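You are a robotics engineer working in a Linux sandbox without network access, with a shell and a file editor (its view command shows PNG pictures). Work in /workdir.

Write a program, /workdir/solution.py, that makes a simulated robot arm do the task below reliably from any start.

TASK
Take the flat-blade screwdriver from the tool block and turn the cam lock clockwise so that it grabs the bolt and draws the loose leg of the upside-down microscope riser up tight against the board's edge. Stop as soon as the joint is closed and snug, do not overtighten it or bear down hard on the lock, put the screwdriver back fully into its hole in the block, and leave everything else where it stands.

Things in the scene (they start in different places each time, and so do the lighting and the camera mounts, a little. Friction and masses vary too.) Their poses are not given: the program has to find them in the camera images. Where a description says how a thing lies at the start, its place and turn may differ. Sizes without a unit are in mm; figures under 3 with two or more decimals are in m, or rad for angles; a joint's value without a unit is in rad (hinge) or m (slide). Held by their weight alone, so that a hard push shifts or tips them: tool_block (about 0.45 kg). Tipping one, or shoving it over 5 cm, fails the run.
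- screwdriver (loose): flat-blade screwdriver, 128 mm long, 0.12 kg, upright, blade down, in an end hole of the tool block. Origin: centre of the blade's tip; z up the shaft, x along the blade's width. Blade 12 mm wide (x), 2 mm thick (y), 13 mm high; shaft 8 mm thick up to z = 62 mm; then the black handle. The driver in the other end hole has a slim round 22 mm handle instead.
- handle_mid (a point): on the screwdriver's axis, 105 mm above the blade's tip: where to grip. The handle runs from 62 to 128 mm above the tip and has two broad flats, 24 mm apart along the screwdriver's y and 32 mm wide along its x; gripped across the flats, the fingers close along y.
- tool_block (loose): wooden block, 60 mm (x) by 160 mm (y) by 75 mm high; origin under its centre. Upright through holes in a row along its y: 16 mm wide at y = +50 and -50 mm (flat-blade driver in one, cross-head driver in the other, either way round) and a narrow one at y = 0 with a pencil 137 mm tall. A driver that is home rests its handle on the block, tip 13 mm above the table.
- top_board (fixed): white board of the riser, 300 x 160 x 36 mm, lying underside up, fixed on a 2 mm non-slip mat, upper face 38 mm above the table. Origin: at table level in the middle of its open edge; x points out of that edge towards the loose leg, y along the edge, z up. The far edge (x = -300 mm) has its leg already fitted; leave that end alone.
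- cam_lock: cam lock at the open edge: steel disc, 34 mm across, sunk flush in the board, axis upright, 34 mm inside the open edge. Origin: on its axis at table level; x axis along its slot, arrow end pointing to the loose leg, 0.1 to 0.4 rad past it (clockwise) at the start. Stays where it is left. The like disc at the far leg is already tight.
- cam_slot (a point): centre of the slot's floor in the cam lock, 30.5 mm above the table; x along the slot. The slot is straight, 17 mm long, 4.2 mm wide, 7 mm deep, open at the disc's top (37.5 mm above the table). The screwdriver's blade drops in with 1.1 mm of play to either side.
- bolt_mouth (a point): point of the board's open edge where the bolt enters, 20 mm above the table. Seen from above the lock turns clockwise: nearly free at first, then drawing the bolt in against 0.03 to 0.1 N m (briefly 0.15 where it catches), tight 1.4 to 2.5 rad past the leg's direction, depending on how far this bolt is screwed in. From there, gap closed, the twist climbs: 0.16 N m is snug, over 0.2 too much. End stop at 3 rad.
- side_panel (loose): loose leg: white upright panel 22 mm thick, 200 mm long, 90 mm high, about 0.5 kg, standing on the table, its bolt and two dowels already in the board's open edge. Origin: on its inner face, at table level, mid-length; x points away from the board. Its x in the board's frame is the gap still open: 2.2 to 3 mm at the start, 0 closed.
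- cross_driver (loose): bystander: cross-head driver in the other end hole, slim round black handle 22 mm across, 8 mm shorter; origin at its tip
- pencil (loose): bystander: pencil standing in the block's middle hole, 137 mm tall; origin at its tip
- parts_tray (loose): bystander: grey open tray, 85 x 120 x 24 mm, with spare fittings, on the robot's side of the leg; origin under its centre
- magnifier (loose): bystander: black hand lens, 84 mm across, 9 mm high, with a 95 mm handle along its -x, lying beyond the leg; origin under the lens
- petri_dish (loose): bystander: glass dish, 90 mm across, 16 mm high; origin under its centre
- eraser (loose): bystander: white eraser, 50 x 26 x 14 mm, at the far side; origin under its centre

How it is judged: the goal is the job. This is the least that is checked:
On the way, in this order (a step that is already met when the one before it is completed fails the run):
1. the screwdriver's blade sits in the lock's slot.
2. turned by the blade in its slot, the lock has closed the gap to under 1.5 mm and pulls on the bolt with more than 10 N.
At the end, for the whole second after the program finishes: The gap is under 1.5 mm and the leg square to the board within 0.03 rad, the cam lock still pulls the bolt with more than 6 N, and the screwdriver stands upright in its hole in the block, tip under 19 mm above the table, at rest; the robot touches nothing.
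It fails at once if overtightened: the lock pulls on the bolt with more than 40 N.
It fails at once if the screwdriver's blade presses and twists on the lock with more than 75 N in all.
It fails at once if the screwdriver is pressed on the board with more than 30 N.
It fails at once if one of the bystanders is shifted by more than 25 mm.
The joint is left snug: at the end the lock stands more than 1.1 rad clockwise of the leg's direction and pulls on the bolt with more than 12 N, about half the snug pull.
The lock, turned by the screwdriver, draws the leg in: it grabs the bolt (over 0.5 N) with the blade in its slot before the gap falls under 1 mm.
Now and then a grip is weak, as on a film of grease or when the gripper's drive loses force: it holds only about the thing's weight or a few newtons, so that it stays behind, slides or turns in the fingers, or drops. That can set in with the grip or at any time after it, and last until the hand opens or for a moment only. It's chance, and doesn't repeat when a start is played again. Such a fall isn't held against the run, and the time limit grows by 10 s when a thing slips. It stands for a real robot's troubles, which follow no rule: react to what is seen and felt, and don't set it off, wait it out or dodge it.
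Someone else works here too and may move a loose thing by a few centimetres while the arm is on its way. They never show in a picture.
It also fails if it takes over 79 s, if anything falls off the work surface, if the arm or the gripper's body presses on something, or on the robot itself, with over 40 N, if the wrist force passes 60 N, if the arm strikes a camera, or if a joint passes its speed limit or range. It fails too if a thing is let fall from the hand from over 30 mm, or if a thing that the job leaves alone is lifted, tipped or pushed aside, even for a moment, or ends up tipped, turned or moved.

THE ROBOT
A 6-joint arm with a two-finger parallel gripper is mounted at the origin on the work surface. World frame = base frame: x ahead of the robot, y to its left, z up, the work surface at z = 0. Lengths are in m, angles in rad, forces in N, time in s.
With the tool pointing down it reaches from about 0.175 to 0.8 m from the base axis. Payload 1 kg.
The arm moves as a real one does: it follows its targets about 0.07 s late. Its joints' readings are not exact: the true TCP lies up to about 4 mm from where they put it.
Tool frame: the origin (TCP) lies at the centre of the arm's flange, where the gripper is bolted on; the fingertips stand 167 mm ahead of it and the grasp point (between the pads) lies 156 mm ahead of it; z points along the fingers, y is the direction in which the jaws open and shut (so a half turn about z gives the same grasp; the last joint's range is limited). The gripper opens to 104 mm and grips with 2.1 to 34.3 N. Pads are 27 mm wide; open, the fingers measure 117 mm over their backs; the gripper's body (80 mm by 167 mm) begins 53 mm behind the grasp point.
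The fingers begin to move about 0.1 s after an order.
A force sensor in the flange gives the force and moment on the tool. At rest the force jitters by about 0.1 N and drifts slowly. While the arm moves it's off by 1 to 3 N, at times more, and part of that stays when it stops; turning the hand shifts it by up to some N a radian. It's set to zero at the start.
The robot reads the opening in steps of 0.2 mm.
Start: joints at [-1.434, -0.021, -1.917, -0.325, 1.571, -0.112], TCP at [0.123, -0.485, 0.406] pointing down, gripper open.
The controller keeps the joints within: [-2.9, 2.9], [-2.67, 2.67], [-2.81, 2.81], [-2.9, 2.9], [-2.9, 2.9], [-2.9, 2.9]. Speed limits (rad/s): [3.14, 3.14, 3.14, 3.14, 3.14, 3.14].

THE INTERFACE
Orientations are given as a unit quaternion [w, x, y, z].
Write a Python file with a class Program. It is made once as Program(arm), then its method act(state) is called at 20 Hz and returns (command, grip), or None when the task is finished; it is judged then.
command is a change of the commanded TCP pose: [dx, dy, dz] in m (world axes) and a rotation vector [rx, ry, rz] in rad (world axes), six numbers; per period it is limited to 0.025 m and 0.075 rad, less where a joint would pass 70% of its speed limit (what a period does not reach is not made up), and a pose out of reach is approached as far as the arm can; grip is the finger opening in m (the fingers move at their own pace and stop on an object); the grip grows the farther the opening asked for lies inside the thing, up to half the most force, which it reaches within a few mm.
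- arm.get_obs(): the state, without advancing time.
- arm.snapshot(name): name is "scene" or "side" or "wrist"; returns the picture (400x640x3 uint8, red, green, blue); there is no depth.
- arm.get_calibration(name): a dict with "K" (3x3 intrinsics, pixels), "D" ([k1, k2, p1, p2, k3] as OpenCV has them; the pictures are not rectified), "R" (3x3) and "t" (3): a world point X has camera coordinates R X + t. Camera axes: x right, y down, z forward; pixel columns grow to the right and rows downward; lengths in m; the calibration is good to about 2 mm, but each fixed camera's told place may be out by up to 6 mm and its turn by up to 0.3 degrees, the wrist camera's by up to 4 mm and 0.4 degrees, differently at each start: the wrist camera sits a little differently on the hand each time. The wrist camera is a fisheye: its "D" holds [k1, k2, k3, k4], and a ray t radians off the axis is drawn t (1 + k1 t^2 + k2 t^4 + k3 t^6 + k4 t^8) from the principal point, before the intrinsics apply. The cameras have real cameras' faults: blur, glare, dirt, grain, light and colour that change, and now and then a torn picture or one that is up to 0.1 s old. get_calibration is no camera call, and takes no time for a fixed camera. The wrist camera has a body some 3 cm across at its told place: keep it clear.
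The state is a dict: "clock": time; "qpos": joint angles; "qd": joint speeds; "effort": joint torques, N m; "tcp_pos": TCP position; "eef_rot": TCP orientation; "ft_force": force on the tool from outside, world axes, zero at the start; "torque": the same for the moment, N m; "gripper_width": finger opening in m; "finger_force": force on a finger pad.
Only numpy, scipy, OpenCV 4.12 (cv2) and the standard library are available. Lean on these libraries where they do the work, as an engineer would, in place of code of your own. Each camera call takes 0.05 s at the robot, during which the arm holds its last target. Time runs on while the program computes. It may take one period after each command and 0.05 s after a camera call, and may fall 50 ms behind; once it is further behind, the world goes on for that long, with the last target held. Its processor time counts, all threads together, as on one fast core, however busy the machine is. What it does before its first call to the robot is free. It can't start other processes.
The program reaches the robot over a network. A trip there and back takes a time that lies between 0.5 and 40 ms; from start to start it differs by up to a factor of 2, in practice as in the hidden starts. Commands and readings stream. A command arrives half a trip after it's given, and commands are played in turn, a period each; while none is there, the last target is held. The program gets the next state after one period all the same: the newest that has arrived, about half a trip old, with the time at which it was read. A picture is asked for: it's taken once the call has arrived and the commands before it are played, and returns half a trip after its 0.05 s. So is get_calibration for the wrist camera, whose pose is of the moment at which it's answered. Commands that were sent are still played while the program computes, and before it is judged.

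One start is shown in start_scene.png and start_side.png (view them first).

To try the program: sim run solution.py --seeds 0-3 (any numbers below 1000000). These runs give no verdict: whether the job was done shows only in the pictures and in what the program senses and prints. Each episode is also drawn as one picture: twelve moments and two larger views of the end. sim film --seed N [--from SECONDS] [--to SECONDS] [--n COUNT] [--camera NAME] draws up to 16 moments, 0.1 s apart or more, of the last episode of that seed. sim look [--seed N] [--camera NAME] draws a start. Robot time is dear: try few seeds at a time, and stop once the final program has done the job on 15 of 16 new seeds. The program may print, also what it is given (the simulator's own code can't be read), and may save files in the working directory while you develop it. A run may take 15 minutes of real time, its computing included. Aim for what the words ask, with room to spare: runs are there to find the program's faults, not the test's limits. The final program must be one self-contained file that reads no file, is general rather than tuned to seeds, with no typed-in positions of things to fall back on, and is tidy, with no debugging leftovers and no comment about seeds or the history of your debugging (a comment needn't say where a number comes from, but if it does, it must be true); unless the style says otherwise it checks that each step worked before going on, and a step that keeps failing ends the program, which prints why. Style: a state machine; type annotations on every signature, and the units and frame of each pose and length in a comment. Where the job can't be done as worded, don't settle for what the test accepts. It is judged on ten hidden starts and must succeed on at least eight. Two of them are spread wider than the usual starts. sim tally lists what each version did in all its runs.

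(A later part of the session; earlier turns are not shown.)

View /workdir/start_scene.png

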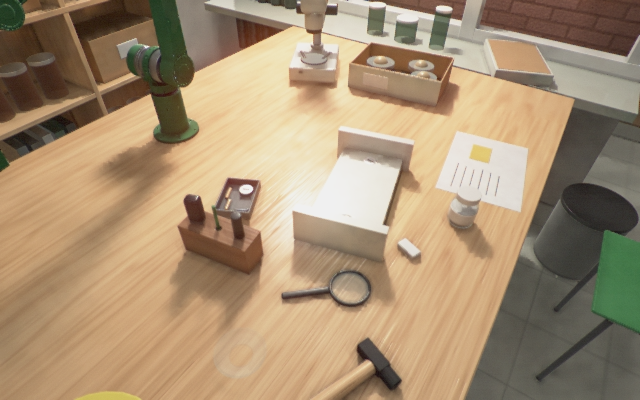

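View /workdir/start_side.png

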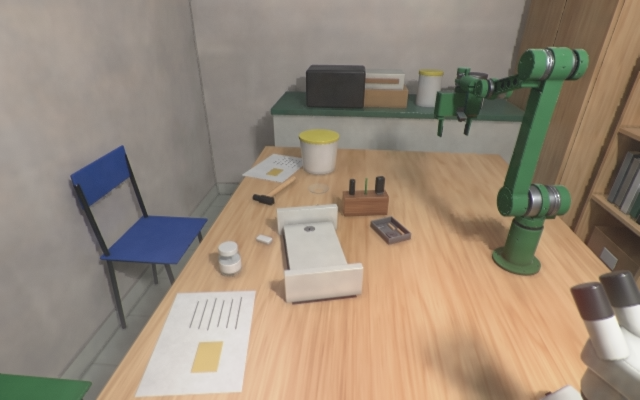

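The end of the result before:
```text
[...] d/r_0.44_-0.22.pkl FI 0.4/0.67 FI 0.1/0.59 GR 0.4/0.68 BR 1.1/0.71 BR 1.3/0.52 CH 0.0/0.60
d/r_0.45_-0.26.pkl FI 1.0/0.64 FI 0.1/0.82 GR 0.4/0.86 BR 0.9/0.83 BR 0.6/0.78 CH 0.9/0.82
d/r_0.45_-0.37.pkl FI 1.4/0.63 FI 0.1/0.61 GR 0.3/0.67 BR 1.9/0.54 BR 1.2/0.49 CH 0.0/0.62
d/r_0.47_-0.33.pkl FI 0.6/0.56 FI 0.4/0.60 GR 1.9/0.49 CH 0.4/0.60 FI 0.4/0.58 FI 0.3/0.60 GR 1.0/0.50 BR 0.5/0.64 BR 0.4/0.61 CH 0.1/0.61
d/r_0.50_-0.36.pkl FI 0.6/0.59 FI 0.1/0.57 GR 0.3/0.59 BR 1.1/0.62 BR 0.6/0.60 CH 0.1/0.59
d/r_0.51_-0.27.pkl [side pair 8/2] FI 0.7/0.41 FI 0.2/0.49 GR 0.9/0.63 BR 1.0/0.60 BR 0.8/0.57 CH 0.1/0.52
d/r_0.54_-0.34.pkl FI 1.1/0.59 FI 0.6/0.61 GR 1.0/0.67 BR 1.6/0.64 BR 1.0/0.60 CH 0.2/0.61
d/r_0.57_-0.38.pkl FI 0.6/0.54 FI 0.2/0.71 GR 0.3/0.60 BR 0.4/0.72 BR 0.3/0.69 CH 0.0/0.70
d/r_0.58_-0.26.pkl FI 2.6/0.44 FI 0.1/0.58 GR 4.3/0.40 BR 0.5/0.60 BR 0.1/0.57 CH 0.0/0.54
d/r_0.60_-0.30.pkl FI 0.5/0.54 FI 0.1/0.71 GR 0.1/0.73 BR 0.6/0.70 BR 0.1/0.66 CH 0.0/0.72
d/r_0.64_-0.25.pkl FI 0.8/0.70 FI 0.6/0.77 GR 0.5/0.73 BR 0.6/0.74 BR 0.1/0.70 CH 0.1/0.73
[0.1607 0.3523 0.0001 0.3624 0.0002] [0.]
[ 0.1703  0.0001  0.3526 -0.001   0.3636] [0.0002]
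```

```bash
cd /workdir; cat > inj.py <<'E'

def inject(s, st, c):
    t = st['clock']; cmd, g = c; s.active = False
    if not hasattr(s, 'spent'): s.spent = set()
    for k, (ph, delay, ticks, opening, grease) in enumerate(FAULTS):
        if k in s.spent or ph not in s.t0 or t < s.t0[ph] + delay: continue
        n = s.__dict__.setdefault('n%d' % k, 0)
        if opening is None:
            ticks(s); s.spent.add(k); print('INJECT offset'); continue
        if g > 0.02 and n or n >= ticks: s.spent.add(k); s.until = t + .4; continue
        if g > 0.02: continue
        if n == 0: print('INJECT', opening)
        s.__dict__['n%d' % k] += 1; g = opening; s.active = grease
    return cmd, g
def spoof(s, st):
    if (getattr(s, 'active', False) or st['clock'] < getattr(s, 'until', 0)) and s.robot.opening < .02:
        st = dict(st, finger_force=17.1)
        if st['gripper_width'] < .0247: st['gripper_width'] = .02387
    return st
def slot_off(s): s.slot = beside(s.slot, 0, 0.002)
def hold_off(s): s.robot.hold = s.robot.hold + [0.004, 0, 0, 0]; s.robot.goal = beside(s.robot.goal, 0.004, 0)
def block_off(s): s.block = s.block + [0.03, 0.025, 0, 0.2]
E
mk(){ (cat solution.py wrap.py inj.py; echo "FAULTS=$2") > dev_$1.py; }
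mk A "[('LIFT',0,9999,0.0237,True)]"
mk B "[('CARRY',1.5,2,0.0246,True),('BRING_BACK',2,2,0.0246,True)]"
mk C "[('LIFT',0,9999,0.0245,True),('TURN',3,9999,0.0237,False)]"
mk D "[('WITHDRAW',0,9999,0.0245,True),('CARRY',0,slot_off,None,0),('FIND_DRIVER',0,block_off,None,0),('BRING_BACK',0,hold_off,None,0)]"
(sim run dev_A.py --seeds 23 > oA; sim run dev_B.py --seeds 22 > oB; sim run dev_C.py --seeds 20 > oC; sim run dev_D.py --seeds 24 > oD); cat oA oB oC oD
```

```text
seed 23: ran (45.48 s, 1.51 s of it while the program computed)
  peaks (forces smoothed over 0.04 s; joint_speed as a share of its limit): {'wrist_N': 2.66, 'joint_speed': 0.44}
  printed:
    [14.3] INJECT 0.0237
    [29.8] TURN: 0.165 N m at 2.25 rad, the leg has come in by 2.3 mm
    [43.8] Done: the joint is snug, the screwdriver home.
    0.51_-0.27 SURVEY_LOCK@0.0 FIND_DRIVER@7.6 GRASP@11.0 LIFT@14.3 CARRY@16.1 INSERT@21.0 TURN@22.5 WITHDRAW@31.0 BRING_BACK@32.2 STOW@37.6 CHECK_HOME@41.3 DONE@43.8
    min pad 17.1 bright 157 slot [0.28]
seed 23 drawn, picture: /workdir/pics/film_48_23.png
1 run
seed 22: ran (45.85 s, 3.3 s of it while the program computed)
  peaks (forces smoothed over 0.04 s; joint_speed as a share of its limit): {'wrist_N': 2.33, 'joint_speed': 0.44}
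  printed:
    [17.9] INJECT 0.0246
    [18.4] CARRY: the screwdriver slipped out of the fingers
    [24.9] GRASP: poor grip, 12.0 mm at 0.0 N
    [25.9] GRASP: poor grip, 12.0 mm at 0.0 N
    [27.1] GRASP: poor grip, 12.0 mm at 0.0 N
    [27.6] GRASP: no firm grip on the flats
    [31.2] FIND_DRIVER: the flat handle is not to be seen
    [35.5] FIND_DRIVER: the flat handle is not to be seen
    [39.7] FIND_DRIVER: the flat handle is not to be seen
    [43.9] FIND_DRIVER: the flat handle is not to be seen
    [43.9] Gave up in FIND_DRIVER: it keeps failing: the flat handle is not to be seen.
    0.45_-0.37 SURVEY_LOCK@0.0 FIND_DRIVER@7.7 GRASP@11.5 LIFT@14.7 CARRY@16.4 CHECK_HOME@18.4 GRASP@21.5 FIND_DRIVER@27.6
    min pad 17.1 bright 4 slot []
seed 22 drawn, picture: /workdir/pics/film_49_22.png
1 run
seed 20: ran (65.16 s, 2.11 s of it while the program computed)
  peaks (forces smoothed over 0.04 s; joint_speed as a share of its limit): {'wrist_N': 3.04, 'joint_speed': 0.44}
  printed:
    [14.7] INJECT 0.0245
    [19.8] CARRY: the screwdriver has slipped to -24 mm, 0.09 rad
    [26.8] REGRIP: the screwdriver slipped out of the fingers
    [44.2] INJECT 0.0237
    [49.3] TURN: 0.167 N m at 2.59 rad, the leg has come in by 2.0 mm
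    [63.4] Done: the joint is snug, the screwdriver home.
    0.64_-0.25 SURVEY_LOCK@0.0 FIND_DRIVER@7.7 GRASP@11.4 LIFT@14.7 CARRY@16.4 INSERT@21.6 REGRIP@23.7 CHECK_HOME@26.8 GRASP@30.2 LIFT@33.2 CARRY@35.0 INSERT@39.7 TURN@41.2 WITHDRAW@50.4 BRING_BACK@51.6 STOW@57.2 CHECK_HOME@60.9 DONE@63.4
    min pad 10.8 bright 4 slot [0.31]
seed 20 drawn, picture: /workdir/pics/film_50_20.png
1 run
seed 24: ran (55.62 s, 1.82 s of it while the program computed)
  peaks (forces smoothed over 0.04 s; joint_speed as a share of its limit): {'wrist_N': 4.73, 'joint_speed': 0.44}
  printed:
    [8.1] INJECT offset
    [17.6] INJECT offset
    [24.0] INSERT: the blade landed at 36.7 mm
    [25.3] INSERT: the blade landed at 37.2 mm
    [34.3] TURN: 0.171 N m at 2.04 rad, the leg has come in by 2.0 mm
    [35.5] INJECT 0.0245
    [36.7] WITHDRAW: the screwdriver has slipped to 12 mm, 0.00 rad
    [36.7] WITHDRAW: the screwdriver is not held well
    [40.1] INJECT offset
    [44.1] BRING_BACK: the screwdriver has slipped to 9 mm, 0.00 rad
    [53.9] Done: the joint is snug, the screwdriver home.
    0.57_-0.38 SURVEY_LOCK@0.0 FIND_DRIVER@8.1 GRASP@12.6 LIFT@15.8 CARRY@17.6 INSERT@23.3 TURN@27.5 WITHDRAW@35.5 INSERT@36.7 REGRIP@37.1 WITHDRAW@39.0 BRING_BACK@40.1 STOW@47.0 CHECK_HOME@51.4 DONE@53.9
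    min pad 17.1 bright 125 slot [0.23]
seed 24 drawn, picture: /workdir/pics/film_51_24.png
1 run
```

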